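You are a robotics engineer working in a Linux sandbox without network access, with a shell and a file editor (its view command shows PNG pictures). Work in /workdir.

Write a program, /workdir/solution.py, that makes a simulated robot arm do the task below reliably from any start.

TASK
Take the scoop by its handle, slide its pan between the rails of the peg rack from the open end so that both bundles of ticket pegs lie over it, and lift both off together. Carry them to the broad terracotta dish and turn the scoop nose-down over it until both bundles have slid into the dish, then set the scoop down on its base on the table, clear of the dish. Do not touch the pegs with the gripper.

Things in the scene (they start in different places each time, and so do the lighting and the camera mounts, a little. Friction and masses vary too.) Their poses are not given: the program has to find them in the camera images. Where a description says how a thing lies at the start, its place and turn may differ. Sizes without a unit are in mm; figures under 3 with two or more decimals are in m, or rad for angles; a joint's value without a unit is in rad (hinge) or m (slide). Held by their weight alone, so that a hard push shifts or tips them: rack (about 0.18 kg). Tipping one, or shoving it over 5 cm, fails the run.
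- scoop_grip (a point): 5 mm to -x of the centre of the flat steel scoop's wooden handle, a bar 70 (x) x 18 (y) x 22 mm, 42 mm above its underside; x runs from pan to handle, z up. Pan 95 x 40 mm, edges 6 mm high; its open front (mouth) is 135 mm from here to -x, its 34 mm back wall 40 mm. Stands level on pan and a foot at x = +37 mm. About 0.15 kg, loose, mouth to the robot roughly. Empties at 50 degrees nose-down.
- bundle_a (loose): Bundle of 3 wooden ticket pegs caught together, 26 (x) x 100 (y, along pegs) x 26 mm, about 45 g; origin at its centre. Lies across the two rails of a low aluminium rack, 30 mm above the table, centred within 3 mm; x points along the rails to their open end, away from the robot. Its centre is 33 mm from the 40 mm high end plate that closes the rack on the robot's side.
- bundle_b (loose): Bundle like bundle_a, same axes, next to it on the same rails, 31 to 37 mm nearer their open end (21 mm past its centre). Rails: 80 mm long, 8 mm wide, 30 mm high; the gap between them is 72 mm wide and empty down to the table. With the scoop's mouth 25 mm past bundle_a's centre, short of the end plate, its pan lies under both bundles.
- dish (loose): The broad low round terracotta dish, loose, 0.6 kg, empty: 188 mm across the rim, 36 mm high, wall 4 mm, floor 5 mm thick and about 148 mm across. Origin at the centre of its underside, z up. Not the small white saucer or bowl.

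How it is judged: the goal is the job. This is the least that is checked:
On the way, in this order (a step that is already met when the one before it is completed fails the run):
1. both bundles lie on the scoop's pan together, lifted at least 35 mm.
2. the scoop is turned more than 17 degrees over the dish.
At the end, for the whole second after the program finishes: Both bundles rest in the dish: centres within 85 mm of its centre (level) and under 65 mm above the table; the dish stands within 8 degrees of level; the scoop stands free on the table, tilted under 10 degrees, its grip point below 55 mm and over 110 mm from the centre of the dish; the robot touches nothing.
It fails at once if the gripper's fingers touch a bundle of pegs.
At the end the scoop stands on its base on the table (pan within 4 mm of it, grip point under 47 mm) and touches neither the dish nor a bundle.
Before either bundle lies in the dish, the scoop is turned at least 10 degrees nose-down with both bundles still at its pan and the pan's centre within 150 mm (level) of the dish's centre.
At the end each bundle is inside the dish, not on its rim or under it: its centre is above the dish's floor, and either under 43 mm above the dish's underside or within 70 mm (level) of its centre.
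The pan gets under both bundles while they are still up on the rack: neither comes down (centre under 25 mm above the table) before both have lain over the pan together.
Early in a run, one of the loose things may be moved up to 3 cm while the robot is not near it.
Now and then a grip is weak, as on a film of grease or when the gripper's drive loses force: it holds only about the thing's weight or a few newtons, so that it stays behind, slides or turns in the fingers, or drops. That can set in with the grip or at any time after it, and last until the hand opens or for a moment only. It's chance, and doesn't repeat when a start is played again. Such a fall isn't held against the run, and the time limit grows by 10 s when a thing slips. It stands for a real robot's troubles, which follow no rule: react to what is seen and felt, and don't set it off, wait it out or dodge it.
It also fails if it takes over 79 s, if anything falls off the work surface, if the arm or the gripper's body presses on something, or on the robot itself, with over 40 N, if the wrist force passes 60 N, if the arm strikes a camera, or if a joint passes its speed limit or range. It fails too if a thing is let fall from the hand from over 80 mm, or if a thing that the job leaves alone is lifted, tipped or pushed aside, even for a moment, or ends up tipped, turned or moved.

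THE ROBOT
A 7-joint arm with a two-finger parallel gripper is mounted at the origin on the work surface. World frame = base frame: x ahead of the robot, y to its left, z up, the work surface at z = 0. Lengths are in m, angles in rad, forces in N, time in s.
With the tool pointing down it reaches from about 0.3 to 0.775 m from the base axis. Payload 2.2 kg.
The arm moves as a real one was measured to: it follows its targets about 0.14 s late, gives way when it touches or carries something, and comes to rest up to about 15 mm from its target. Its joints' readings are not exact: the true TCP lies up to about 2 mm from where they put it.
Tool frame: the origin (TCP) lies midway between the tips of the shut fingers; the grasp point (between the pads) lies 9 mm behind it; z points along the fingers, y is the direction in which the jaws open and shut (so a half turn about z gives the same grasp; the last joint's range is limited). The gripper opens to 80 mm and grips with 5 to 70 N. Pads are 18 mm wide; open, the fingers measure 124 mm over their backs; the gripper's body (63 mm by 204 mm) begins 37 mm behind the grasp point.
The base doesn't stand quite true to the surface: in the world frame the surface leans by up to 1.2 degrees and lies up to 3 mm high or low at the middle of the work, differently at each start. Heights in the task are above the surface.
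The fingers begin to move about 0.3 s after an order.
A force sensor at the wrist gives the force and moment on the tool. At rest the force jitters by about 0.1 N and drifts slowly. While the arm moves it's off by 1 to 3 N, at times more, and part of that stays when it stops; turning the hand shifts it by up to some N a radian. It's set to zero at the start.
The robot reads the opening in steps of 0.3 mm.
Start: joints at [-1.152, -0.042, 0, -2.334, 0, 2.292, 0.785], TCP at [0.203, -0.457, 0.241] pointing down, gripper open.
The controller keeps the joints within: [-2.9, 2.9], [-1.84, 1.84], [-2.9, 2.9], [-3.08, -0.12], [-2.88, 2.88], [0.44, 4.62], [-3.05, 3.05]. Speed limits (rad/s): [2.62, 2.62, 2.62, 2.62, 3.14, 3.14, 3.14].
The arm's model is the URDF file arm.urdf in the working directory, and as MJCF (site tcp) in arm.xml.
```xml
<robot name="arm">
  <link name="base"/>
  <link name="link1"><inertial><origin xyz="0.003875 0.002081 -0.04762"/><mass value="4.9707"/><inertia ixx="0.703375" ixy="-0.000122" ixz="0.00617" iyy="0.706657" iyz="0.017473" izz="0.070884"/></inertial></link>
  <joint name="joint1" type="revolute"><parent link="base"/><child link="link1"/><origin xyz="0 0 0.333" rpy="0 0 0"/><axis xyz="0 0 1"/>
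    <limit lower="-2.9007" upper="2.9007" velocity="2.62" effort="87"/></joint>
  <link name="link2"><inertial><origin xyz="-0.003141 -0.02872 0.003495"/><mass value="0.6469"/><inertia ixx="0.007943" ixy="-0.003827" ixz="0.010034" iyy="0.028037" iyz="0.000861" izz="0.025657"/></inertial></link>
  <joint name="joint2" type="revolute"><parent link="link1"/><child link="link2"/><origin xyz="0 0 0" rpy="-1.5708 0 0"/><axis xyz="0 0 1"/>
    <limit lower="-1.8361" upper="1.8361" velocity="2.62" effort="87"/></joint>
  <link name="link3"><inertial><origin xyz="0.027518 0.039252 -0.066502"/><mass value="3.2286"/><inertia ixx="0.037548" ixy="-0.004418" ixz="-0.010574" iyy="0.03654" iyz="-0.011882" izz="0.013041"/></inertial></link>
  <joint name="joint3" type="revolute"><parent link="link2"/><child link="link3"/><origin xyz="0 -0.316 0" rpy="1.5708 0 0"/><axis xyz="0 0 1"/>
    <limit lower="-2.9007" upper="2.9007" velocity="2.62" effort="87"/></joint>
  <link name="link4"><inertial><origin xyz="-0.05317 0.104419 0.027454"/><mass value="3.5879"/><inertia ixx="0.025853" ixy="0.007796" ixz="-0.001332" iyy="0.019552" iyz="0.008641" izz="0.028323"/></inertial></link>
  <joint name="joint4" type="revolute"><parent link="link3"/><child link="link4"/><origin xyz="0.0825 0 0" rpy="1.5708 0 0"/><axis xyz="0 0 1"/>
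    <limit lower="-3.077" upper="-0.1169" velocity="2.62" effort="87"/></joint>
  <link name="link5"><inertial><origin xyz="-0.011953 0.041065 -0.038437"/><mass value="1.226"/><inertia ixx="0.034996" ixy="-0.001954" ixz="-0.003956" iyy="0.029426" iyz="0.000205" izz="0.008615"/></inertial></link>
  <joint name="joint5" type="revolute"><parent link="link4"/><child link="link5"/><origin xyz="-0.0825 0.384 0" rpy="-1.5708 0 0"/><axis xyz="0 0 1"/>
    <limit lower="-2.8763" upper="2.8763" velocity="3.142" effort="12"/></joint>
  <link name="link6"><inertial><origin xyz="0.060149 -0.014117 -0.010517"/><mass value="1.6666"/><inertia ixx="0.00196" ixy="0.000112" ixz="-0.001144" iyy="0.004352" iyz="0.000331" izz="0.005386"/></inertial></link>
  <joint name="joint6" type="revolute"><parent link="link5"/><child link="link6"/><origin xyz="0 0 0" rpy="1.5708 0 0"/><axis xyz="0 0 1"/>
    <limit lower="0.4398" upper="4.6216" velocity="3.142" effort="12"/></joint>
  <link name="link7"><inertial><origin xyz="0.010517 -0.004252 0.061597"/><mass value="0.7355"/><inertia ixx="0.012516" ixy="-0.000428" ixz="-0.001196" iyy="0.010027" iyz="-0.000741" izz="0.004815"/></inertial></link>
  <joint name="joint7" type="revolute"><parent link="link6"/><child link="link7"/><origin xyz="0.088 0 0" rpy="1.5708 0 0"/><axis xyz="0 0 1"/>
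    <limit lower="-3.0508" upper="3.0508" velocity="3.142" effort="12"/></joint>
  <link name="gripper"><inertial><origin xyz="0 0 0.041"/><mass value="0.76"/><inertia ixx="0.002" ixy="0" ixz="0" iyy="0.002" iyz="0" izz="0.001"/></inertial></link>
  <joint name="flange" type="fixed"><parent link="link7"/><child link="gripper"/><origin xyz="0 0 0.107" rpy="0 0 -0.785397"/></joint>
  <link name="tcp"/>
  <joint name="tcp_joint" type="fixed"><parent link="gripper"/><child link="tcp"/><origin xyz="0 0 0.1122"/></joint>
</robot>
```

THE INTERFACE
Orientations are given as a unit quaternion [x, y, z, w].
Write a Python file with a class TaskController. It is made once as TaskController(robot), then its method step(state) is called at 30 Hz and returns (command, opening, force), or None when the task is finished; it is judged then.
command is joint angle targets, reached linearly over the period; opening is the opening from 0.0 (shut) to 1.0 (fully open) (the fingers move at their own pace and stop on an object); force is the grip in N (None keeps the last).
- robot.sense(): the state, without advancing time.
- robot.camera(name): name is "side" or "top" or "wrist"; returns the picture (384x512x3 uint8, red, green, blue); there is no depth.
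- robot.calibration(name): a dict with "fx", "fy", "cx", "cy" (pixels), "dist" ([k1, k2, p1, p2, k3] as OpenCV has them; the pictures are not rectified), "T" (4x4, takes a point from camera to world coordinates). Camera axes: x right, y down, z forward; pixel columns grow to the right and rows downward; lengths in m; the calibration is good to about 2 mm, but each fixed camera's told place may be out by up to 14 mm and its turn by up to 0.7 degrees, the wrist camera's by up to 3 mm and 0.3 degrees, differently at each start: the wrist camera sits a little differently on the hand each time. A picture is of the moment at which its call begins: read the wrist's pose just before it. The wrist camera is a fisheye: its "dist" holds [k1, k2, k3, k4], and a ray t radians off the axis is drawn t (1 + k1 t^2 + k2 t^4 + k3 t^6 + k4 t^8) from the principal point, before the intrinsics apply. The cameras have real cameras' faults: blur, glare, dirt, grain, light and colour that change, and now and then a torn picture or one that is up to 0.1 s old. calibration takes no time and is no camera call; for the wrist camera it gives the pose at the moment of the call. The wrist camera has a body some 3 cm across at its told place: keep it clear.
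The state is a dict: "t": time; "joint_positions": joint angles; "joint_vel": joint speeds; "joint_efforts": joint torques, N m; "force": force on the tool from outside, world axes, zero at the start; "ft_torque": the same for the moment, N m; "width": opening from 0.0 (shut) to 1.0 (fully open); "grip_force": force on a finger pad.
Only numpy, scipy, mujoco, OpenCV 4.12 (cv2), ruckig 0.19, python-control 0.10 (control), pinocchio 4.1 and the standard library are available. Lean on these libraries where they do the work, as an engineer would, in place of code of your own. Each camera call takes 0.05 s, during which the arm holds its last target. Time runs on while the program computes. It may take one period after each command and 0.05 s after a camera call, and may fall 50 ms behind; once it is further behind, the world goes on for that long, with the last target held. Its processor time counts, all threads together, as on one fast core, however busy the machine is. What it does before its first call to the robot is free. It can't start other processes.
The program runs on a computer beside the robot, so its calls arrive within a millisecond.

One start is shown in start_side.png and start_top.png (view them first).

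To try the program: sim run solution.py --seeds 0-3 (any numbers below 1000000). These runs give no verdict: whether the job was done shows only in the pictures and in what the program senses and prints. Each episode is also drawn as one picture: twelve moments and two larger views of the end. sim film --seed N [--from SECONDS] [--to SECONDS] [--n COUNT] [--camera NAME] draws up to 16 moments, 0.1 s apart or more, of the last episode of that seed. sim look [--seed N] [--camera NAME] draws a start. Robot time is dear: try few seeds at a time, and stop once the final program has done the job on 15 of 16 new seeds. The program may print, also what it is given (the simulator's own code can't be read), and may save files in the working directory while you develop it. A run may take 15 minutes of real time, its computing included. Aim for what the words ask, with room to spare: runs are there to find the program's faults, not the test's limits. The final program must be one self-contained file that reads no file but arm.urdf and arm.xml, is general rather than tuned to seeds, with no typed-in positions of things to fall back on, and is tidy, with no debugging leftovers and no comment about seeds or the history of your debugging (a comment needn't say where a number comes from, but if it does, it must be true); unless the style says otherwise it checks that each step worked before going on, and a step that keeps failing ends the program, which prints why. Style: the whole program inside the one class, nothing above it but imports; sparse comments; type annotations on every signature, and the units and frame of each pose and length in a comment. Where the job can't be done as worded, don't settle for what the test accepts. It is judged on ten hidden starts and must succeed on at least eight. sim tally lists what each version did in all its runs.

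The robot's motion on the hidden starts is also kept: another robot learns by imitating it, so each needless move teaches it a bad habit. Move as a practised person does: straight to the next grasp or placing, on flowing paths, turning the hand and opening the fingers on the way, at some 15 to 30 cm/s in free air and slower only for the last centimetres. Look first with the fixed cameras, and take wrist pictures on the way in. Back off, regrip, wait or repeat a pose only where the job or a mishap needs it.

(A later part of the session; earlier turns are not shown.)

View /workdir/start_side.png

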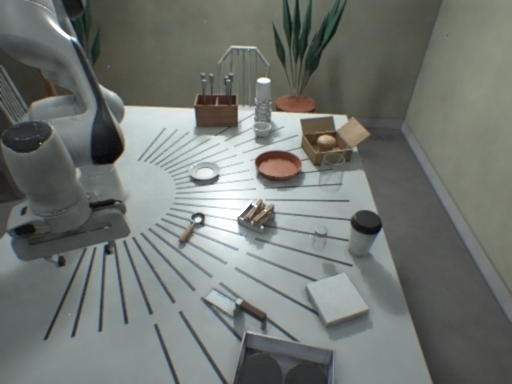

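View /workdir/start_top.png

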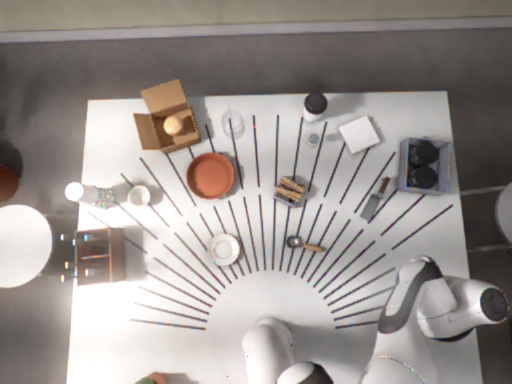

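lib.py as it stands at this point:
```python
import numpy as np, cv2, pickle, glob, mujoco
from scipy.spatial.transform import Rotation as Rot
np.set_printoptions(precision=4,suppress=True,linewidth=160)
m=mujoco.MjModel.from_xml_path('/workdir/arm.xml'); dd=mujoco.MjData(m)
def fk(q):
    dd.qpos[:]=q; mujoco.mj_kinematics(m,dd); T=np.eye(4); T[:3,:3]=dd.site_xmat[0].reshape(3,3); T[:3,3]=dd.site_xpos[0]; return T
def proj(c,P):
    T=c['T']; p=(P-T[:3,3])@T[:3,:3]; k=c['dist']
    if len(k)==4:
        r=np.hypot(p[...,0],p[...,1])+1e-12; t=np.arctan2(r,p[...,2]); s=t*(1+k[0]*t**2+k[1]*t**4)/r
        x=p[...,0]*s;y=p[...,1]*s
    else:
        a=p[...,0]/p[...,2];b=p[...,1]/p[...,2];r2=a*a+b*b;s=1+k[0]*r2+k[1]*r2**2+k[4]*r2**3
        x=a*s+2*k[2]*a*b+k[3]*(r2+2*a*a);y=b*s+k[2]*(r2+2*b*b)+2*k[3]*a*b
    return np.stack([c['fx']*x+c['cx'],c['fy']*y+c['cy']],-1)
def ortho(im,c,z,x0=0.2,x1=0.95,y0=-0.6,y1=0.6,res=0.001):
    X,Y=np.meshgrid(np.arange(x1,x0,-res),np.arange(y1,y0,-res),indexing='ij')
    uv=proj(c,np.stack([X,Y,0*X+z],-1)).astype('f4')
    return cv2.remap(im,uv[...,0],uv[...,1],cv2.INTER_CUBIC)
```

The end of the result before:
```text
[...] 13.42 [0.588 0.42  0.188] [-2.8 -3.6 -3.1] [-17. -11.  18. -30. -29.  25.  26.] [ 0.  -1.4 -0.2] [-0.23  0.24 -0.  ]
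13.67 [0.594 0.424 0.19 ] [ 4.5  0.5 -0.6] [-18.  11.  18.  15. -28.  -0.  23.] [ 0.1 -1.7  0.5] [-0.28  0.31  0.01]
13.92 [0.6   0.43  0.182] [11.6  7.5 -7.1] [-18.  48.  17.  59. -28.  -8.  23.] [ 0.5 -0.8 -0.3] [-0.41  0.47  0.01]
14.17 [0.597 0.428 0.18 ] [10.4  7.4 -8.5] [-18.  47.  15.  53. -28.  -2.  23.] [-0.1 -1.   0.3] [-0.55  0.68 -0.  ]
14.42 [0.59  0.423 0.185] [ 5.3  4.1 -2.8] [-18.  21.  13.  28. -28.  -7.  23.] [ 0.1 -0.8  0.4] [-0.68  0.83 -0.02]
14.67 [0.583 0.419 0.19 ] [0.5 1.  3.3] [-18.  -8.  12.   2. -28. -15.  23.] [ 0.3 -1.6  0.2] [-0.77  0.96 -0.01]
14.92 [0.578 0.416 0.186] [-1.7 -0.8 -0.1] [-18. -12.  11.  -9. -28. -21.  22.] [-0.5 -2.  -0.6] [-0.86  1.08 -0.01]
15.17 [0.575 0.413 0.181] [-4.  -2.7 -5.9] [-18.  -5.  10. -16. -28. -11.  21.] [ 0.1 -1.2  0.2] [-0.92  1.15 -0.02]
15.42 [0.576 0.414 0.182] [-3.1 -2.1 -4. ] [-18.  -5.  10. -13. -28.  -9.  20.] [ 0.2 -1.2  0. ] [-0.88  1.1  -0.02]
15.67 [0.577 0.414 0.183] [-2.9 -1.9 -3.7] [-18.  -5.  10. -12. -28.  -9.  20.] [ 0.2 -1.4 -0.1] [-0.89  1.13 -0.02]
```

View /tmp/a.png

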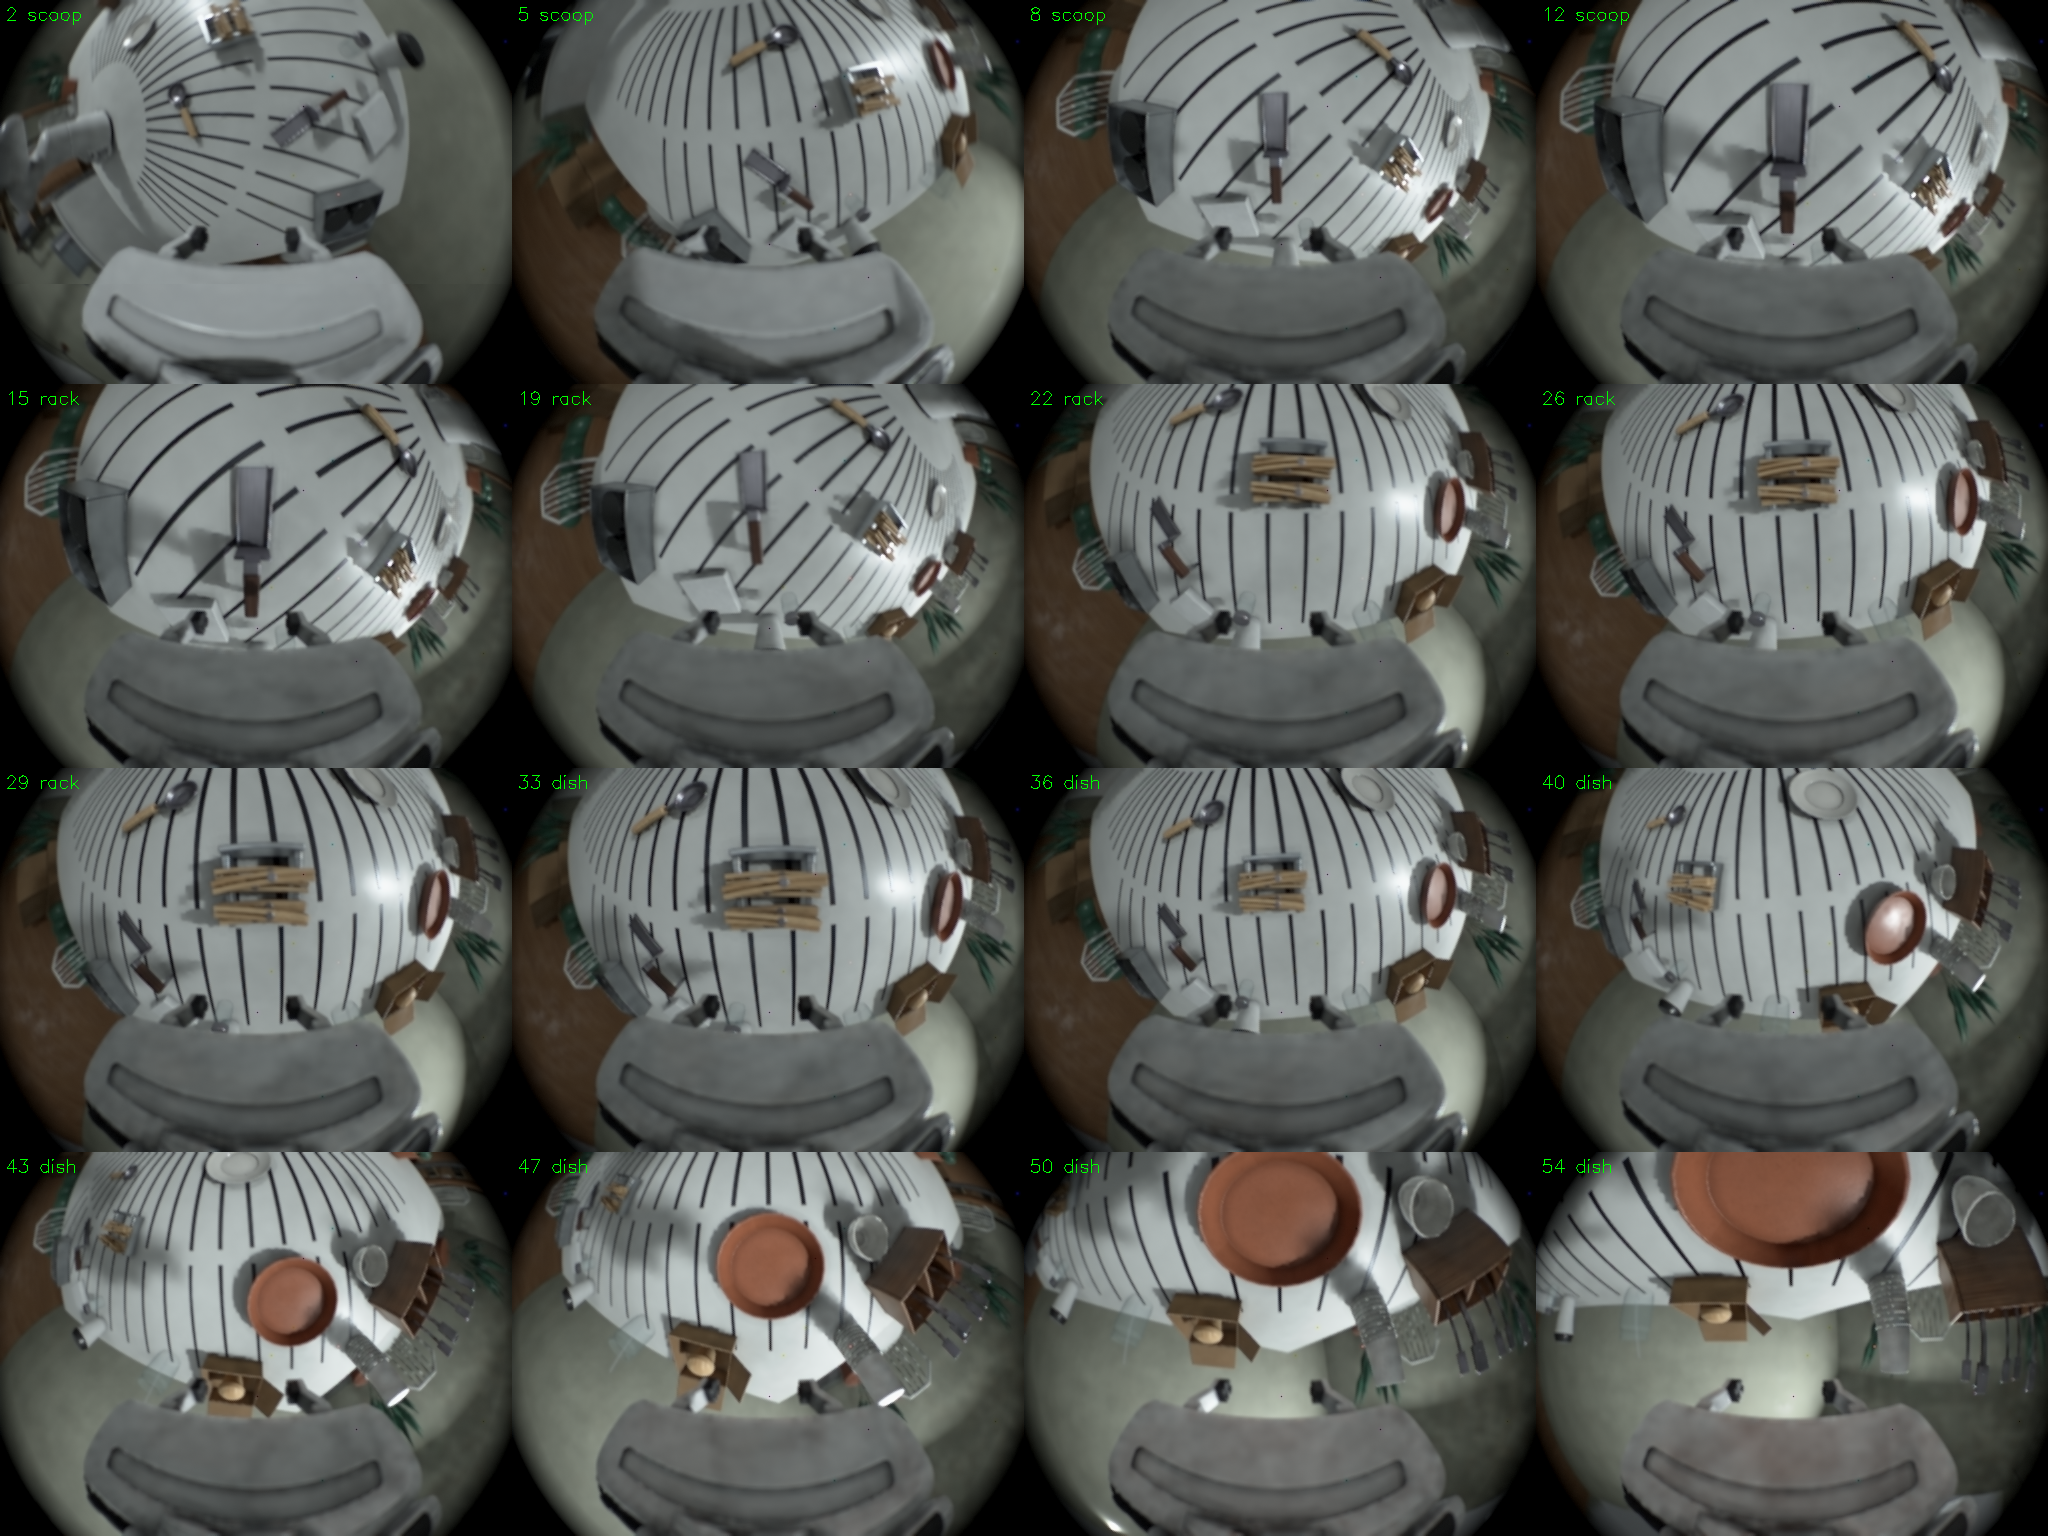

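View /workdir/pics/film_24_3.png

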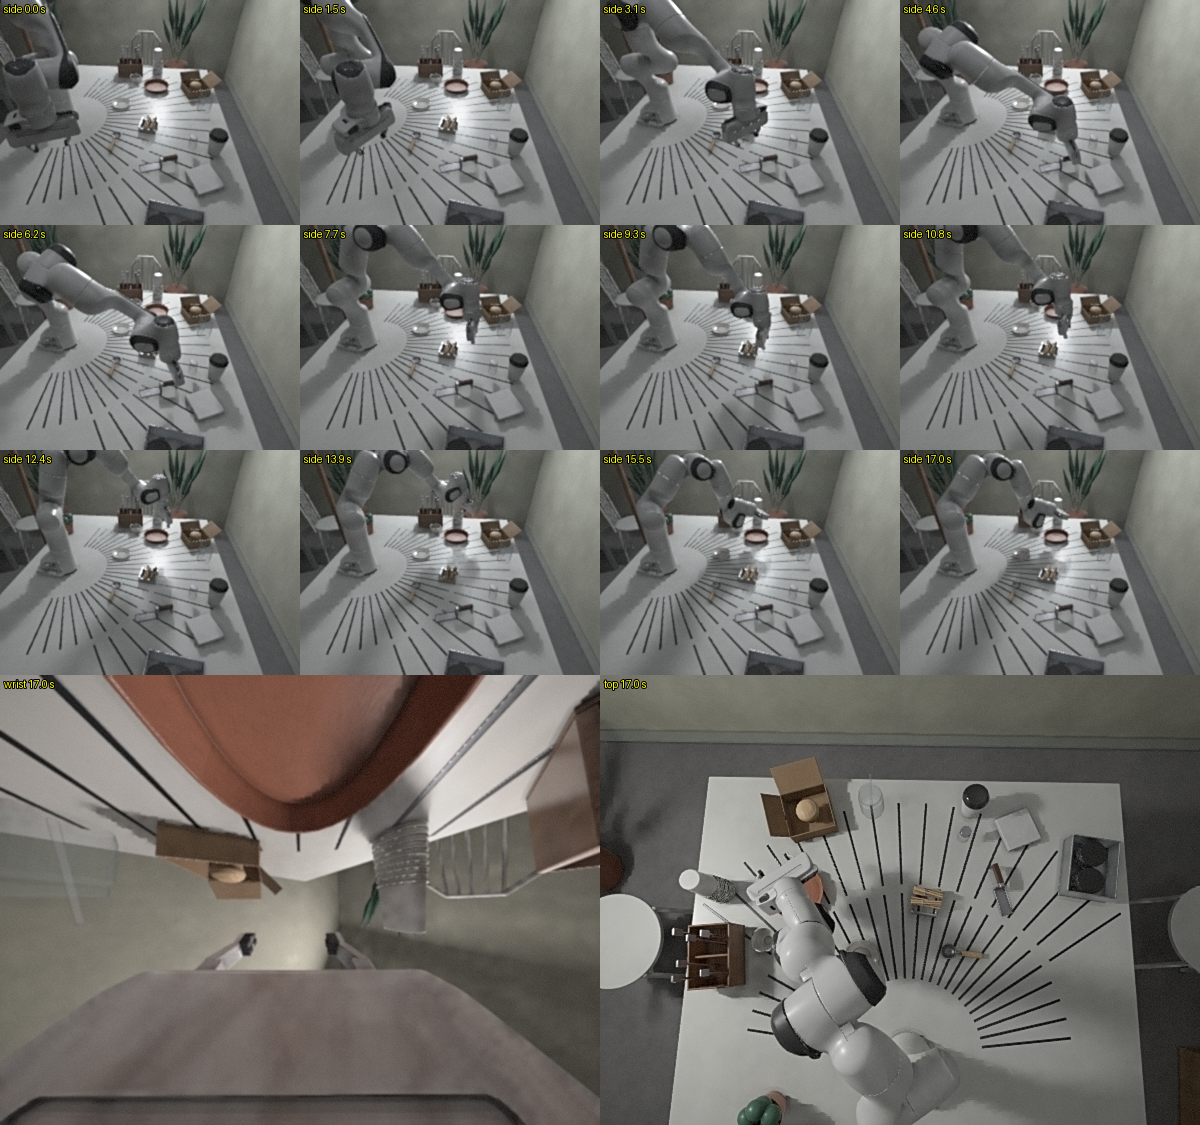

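```bash
cd /workdir; cat > ident.py <<'E'
from lib import *
import matplotlib; matplotlib.use('Agg'); import matplotlib.pyplot as plt
F=sorted(glob.glob('data/s1_*'))
fig,ax=plt.subplots(7,2,figsize=(18,16))
for n,f in enumerate(F):
    d=pickle.load(open(f,'rb')); L=d['log']
    t=np.array([l[0]['t'] for l in L]); qc=np.array([l[2] for l in L]); q=np.array([l[0]['joint_positions'] for l in L]); v=np.array([l[0]['joint_vel'] for l in L]); tau=np.array([l[0]['joint_efforts'] for l in L])
    G=[]
    for k in range(len(t)):
        dd.qpos[:]=q[k]; dd.qvel[:]=0; mujoco.mj_forward(m,dd); G.append(dd.qfrc_bias.copy())
    tau=tau-np.array(G); e=qc[:-1]-q[1:]; v=v[1:]; tau=tau[1:]
    a=np.gradient(v,t[1:],axis=0)
    for j in range(7):
        k=abs(v[:,j])>0.02
        A=np.c_[v[:,j],np.sign(v[:,j]),np.ones(len(v)),a[:,j]][k]; c=np.linalg.lstsq(A,e[k,j],rcond=None)[0]
        c2=np.linalg.lstsq(np.c_[e[:,j],v[:,j],np.ones(len(v))],tau[:,j],rcond=None)[0]
        print(n,j,c,np.std(A@c-e[k,j]).round(4),c2)
        ax[j,0].plot(v[:,j],e[:,j],'.-',lw=.3,ms=2)
        if n==0: ax[j,1].plot(t[1:],e[:,j]); ax[j,1].plot(t[1:],v[:,j]*.14); ax[j,1].grid()
plt.tight_layout(); plt.savefig('/tmp/b.png',dpi=90)
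o=[]
for f in F:
    P=pickle.load(open(f,'rb'))['pics']
    i=max(i for i,p in enumerate(P) if p[3]=='scoop'); j=max(i for i,p in enumerate(P) if p[3]=='rack')
    o.append(np.vstack([cv2.resize(P[i][0][60:250,190:320],None,fx=3.8,fy=3.8,interpolation=cv2.INTER_CUBIC),cv2.resize(P[j][0][50:190,195:325],None,fx=3.8,fy=3.8,interpolation=cv2.INTER_CUBIC)]))
cv2.imwrite('/tmp/a.png',np.hstack(o)[...,::-1])
E
python ident.py
```

View /tmp/a.png

View /tmp/b.png

```text
0 0 [ 0.1421  0.0139 -0.0043  0.0105] 0.0071 [ 80.0517 -11.7459  -0.381 ]
0 1 [ 0.2063  0.0194 -0.0113  0.0165] 0.0089 [52.2658 -9.2086 -0.7769]
0 2 [ 0.1533  0.01   -0.0071  0.0111] 0.0101 [14.6632 -1.3112 -0.0595]
0 3 [0.2046 0.0165 0.0006 0.0149] 0.0113 [29.0166 -4.5619  0.4167]
0 4 [ 0.1163  0.029  -0.0008  0.0039] 0.0045 [34.1224 -3.9645  0.0389]
0 5 [ 0.1315  0.0166 -0.0076  0.0067] 0.008 [16.7378 -2.0143  0.2174]
0 6 [ 0.1294  0.0225 -0.0001  0.0053] 0.0108 [11.9395 -1.5108  0.039 ]
1 0 [0.1123 0.0073 0.0073 0.0101] 0.0044 [101.1772 -11.2057  -0.5891]
1 1 [ 0.1817  0.0216 -0.0105  0.0162] 0.0088 [55.2806 -9.4035 -0.5212]
1 2 [ 0.1472  0.0057 -0.0105  0.008 ] 0.003 [64.4733  4.8541  0.6399]
1 3 [ 0.2137  0.0125 -0.0001  0.0157] 0.0117 [26.5989 -4.4604  0.7492]
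1 4 [0.0895 0.0312 0.0007 0.003 ] 0.0024 [34.9734 -3.3289 -0.044 ]
1 5 [ 0.1311  0.0172 -0.0091  0.0067] 0.0084 [16.2205 -1.9682  0.2785]
1 6 [0.132  0.028  0.0053 0.0043] 0.0099 [11.5814 -1.554  -0.0641]
2 0 [0.108  0.0077 0.0077 0.0089] 0.004 [ 99.1274 -10.4157  -0.7471]
2 1 [ 0.1657  0.0199 -0.0099  0.0158] 0.0078 [60.3251 -9.0326 -0.391 ]
2 2 [ 0.1283  0.007  -0.0108  0.0084] 0.0025 [73.546   6.1784  0.6564]
2 3 [0.1961 0.0139 0.0022 0.015 ] 0.0125 [26.4151 -3.3823  0.7871]
2 4 [0.0929 0.0306 0.0001 0.0033] 0.0024 [34.7401 -3.2469 -0.0313]
2 5 [ 0.1311  0.0156 -0.0077  0.007 ] 0.008 [17.1715 -2.079   0.2401]
2 6 [0.1307 0.029  0.0043 0.0043] 0.0101 [11.172  -1.4877 -0.062 ]
3 0 [0.1259 0.0094 0.0031 0.0084] 0.004 [103.7462 -13.7673  -0.5564]
3 1 [ 0.1935  0.0174 -0.0122  0.0165] 0.0107 [53.6259 -8.5787 -0.6743]
3 2 [-0.0335  0.0061 -0.0055  0.0103] 0.0078 [ 6.83   41.8908 -0.2028]
3 3 [ 0.185   0.0164 -0.0033  0.0153] 0.0124 [27.0689 -3.9831  0.5836]
3 4 [0.0964 0.0272 0.0011 0.0029] 0.0019 [39.3097 -3.972   0.0008]
3 5 [ 0.1339  0.0148 -0.0067  0.0067] 0.0092 [14.4828 -1.7467  0.2487]
3 6 [ 0.1216  0.0228 -0.0026  0.0036] 0.0079 [12.1867 -1.469  -0.027 ]
```

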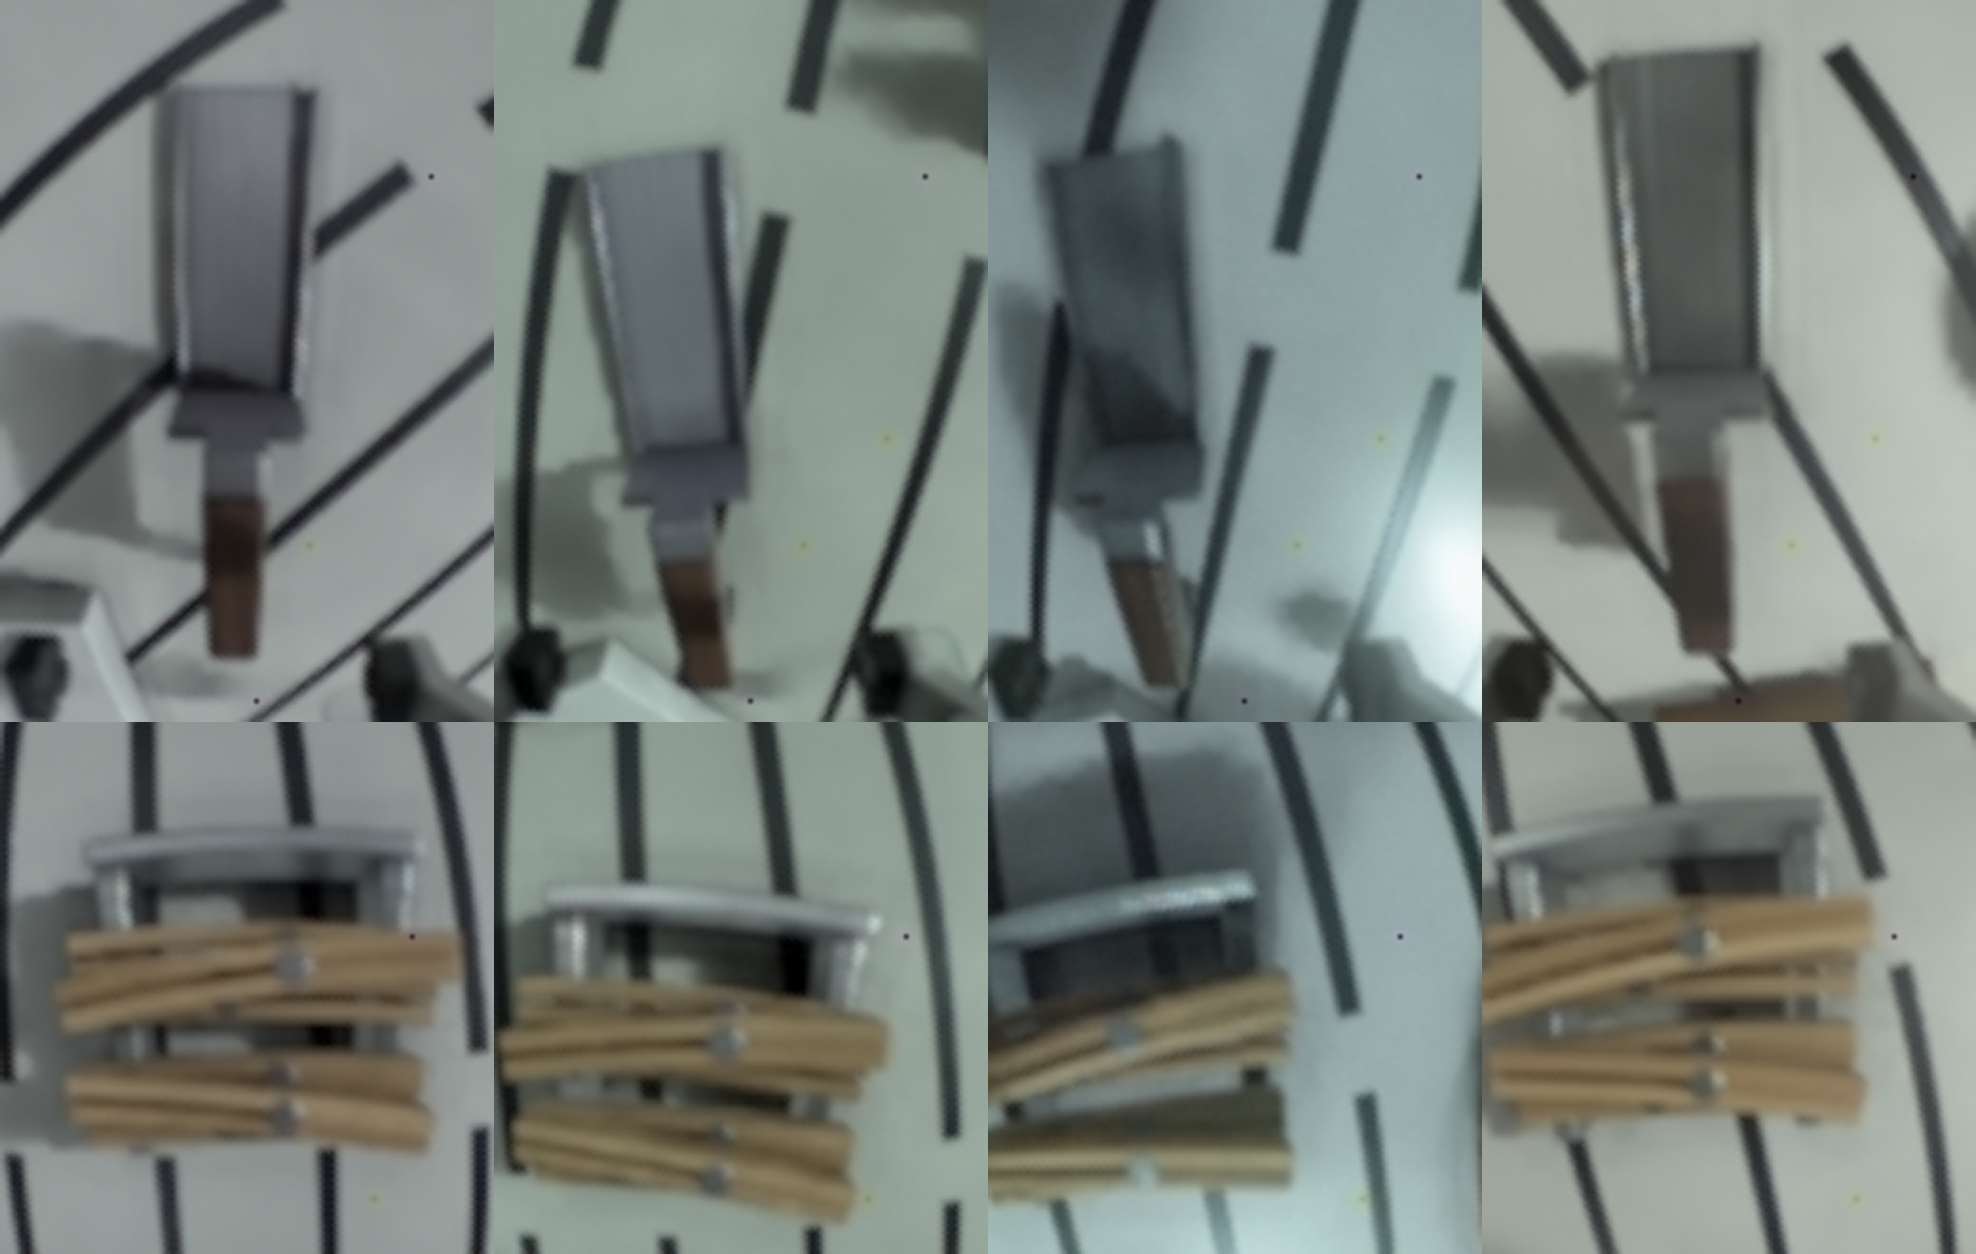

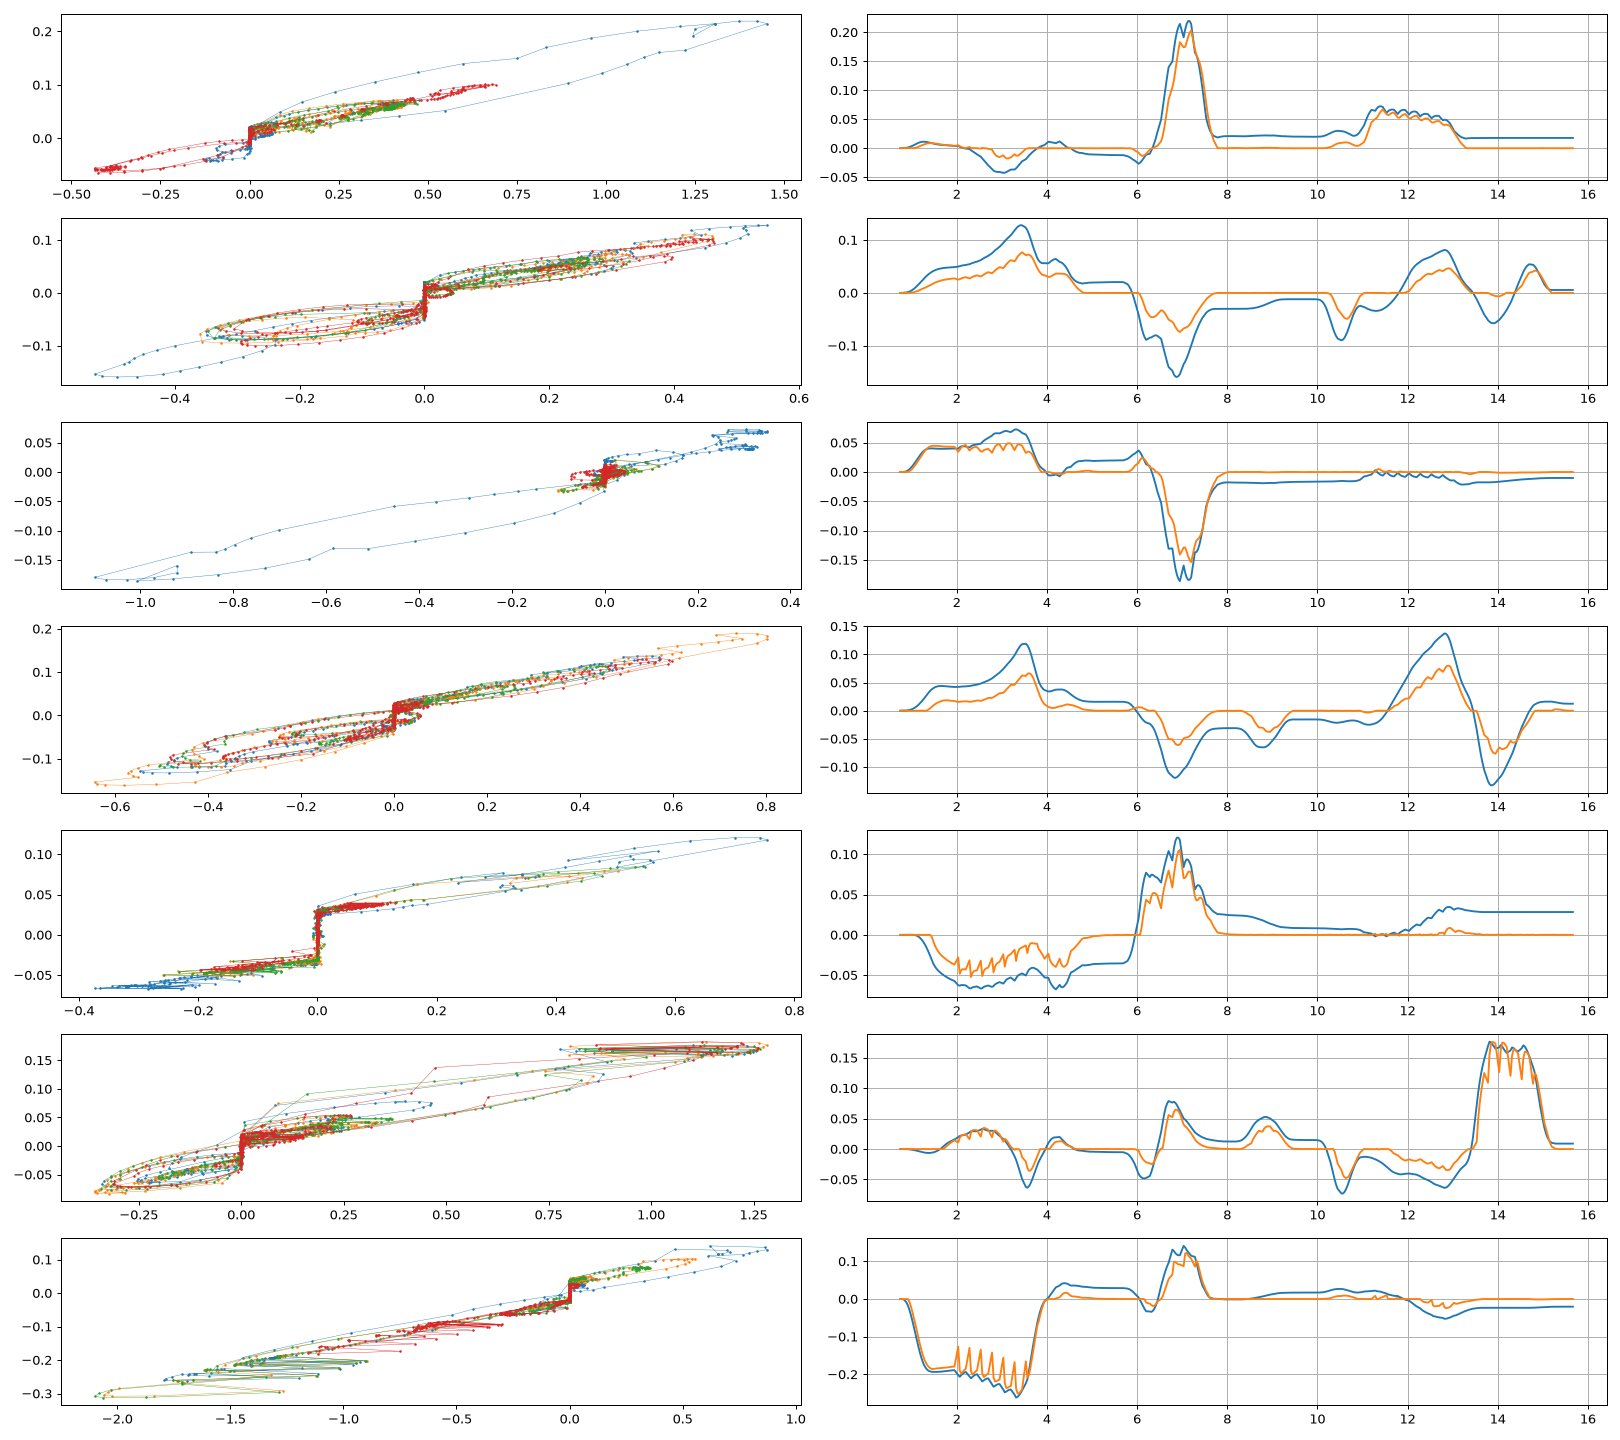

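```bash
cd /workdir; cat > ident2.py <<'E'
from lib import *
import matplotlib; matplotlib.use('Agg'); import matplotlib.pyplot as plt
F=sorted(glob.glob('data/s1_*'))
A=[];b=[];fig,ax=plt.subplots(2,4,figsize=(18,10));ax=ax.ravel()
for n,f in enumerate(F):
    d=pickle.load(open(f,'rb')); L=d['log']
    t=np.array([l[0]['t'] for l in L]); qc=np.array([l[2] for l in L]); q=np.array([l[0]['joint_positions'] for l in L]); v=np.array([l[0]['joint_vel'] for l in L]); tau=np.array([l[0]['joint_efforts'] for l in L])
    a=np.gradient(v,t,axis=0); fr=[];V=[]
    for k in range(3,len(t)-1):
        if t[k]-t[k-2]>0.07 or t[k+1]-t[k]>.04: continue
        dd.qpos[:]=q[k]; dd.qvel[:]=v[k]; mujoco.mj_forward(m,dd); J=np.zeros((6,7)); mujoco.mj_jacSite(m,dd,J[:3],J[3:],0)
        R=dd.site_xmat[0].reshape(3,3); Jf=np.zeros((6,7)); mujoco.mj_jac(m,dd,Jf[:3],Jf[3:],dd.site_xpos[0]-R[:,2]*0.1122,8)
        M=np.zeros((7,7)); mujoco.mj_fullM(m,M,dd.qM) if hasattr(dd,'qM') else mujoco.mj_fullM(m,dd,M)
        e=qc[k-1]-q[k]; y=tau[k]-dd.qfrc_bias; vc=(qc[k-1]-qc[k-2])*30
        A.append([np.c_[np.diag(e),X[:3].T@X[:3]@e,X[3:].T@X[3:]@e,-np.diag(v[k]),-X[:3].T@X[:3]@v[k],-X[3:].T@X[3:]@v[k]] for X in (J,Jf)]); b.append(y)
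        fr.append(y-M@a[k]); V.append(v[k])
    fr=np.array(fr);V=np.array(V)
    for j in range(7):
        ax[j].plot(V[:,j],fr[:,j],'.',ms=3); ax[j].grid(True); k=abs(V[:,j])>.02
        print(n,j,np.linalg.lstsq(np.c_[np.sign(V[k,j]),V[k,j],np.ones(k.sum())],fr[k,j],rcond=None)[0])
A=np.array(A);b=np.array(b)
for i in range(2):
    X=A[:,i].reshape(-1,18); c=np.linalg.lstsq(X,b.ravel(),rcond=None)[0]; print(c.round(1),(X@c-b.ravel()).reshape(-1,7).std(0))
plt.tight_layout(); plt.savefig('/tmp/b.png',dpi=80)
E
python ident2.py
```

View /tmp/b.png

```text
Traceback (most recent call last):
  File "/workdir/ident2.py", line 13, in <module>
    M=np.zeros((7,7)); mujoco.mj_fullM(m,M,dd.qM) if hasattr(dd,'qM') else mujoco.mj_fullM(m,dd,M)
                       ~~~~~~~~~~~~~~~^^^^^^^^^^^
TypeError: mj_fullM(): incompatible function arguments. The following argument types are supported:
    1. (m: mujoco._structs.MjModel, d: mujoco._structs.MjData, dst: typing.Annotated[numpy.typing.NDArray[numpy.float64], "[m, n]", "flags.writeable", "flags.c_contiguous"]) -> None

Invoked with: <mujoco._structs.MjModel object at 0x7fb2dcbda8b0>, array([[0., 0., 0., 0., 0., 0., 0.],
       [0., 0., 0., 0., 0., 0., 0.],
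       [0., 0., 0., 0., 0., 0., 0.],
       [0., 0., 0., 0., 0., 0., 0.],
       [0., 0., 0., 0., 0., 0., 0.],
       [0., 0., 0., 0., 0., 0., 0.],
       [0., 0., 0., 0., 0., 0., 0.]]), array([ 1.5025,  2.069 , -0.0214,  1.3604, -0.02  ,  1.1597,  1.2329, -0.0129, -0.844 , -0.0122,  0.0577,  0.0222, -0.0275, -0.0119, -0.0262,  0.113 , -0.0005,
        0.1739,  0.0016, -0.1326,  0.0017,  0.0429, -0.0016,  0.0038, -0.0022, -0.0097,  0.0012, -0.0098])
```

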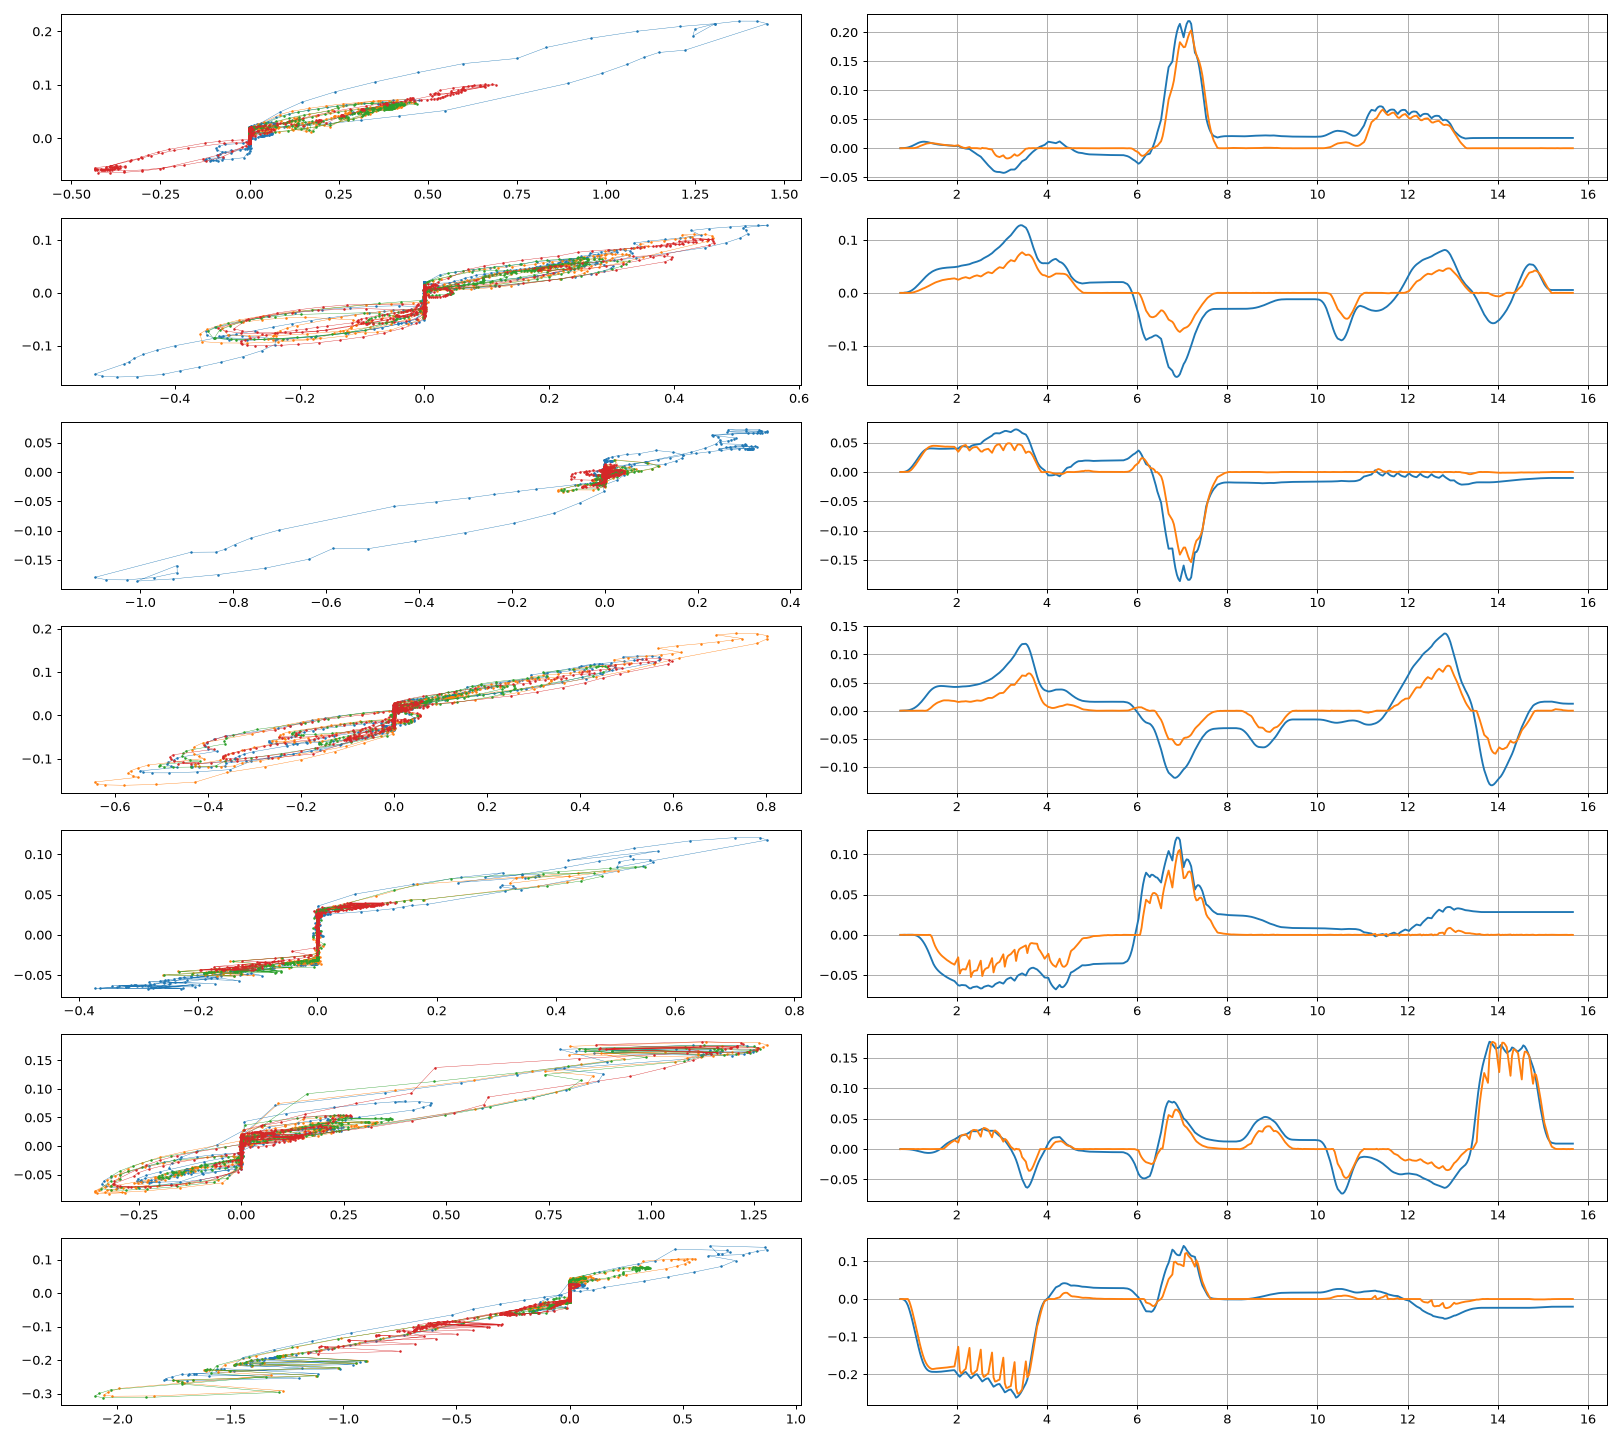

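```bash
cd /workdir; sed -i "s/mujoco.mj_fullM(m,M,dd.qM) if hasattr(dd,'qM') else //" ident2.py; python ident2.py
```

View /tmp/b.png

```text
0 0 [ 1.1767  0.0973 -0.7821]
0 1 [ 1.5512 -0.1347 -1.365 ]
0 2 [ 0.4268 -0.1695 -0.4646]
0 3 [ 0.948  -0.2066  0.4205]
0 4 [ 1.0678 -0.1136 -0.0135]
0 5 [ 0.4829 -0.0457  0.069 ]
0 6 [ 0.384  -0.062   0.0043]
1 0 [ 0.525 -0.624  0.525]
1 1 [ 1.5292 -0.261  -1.2099]
1 2 [ 0.5484  1.4815 -0.04  ]
1 3 [0.8018 0.0855 0.714 ]
1 4 [ 1.0732 -0.1004 -0.0083]
1 5 [ 0.4815 -0.0741  0.1049]
1 6 [ 0.3965 -0.0641  0.0097]
2 0 [ 0.4693 -0.3899  0.4693]
2 1 [ 1.4908 -0.0094 -1.1023]
2 2 [ 0.6083  0.7054 -0.0367]
2 3 [0.8081 0.1104 0.7602]
2 4 [ 1.0654 -0.0021 -0.0007]
2 5 [ 0.4906 -0.0825  0.1069]
2 6 [ 0.3907 -0.0623  0.0075]
3 0 [ 0.9   -0.513 -0.347]
3 1 [ 1.4252 -0.0421 -1.2438]
3 2 [ 0.6628 -6.9103 -0.465 ]
3 3 [ 0.7983 -0.1803  0.5356]
3 4 [ 1.0384  0.0591 -0.0022]
3 5 [ 0.4714 -0.0152  0.0625]
3 6 [ 0.4123 -0.0992  0.0086]
[ 45.4  38.8  38.9  17.3  36.2  28.6  10.6 287.9   9.6   6.4   6.9   6.1   4.3   4.    3.3   1.2  29.6   1.6] [0.4091 0.2698 0.3561 0.2657 0.1265 0.2139 0.0664]
[ 37.1  28.8  46.4  24.4  35.5  22.1   9.7 347.9  12.6   5.5   6.    6.9   5.7   3.8   2.3   1.   37.4   2. ] [0.3767 0.248  0.2902 0.2135 0.0876 0.0802 0.0717]
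```

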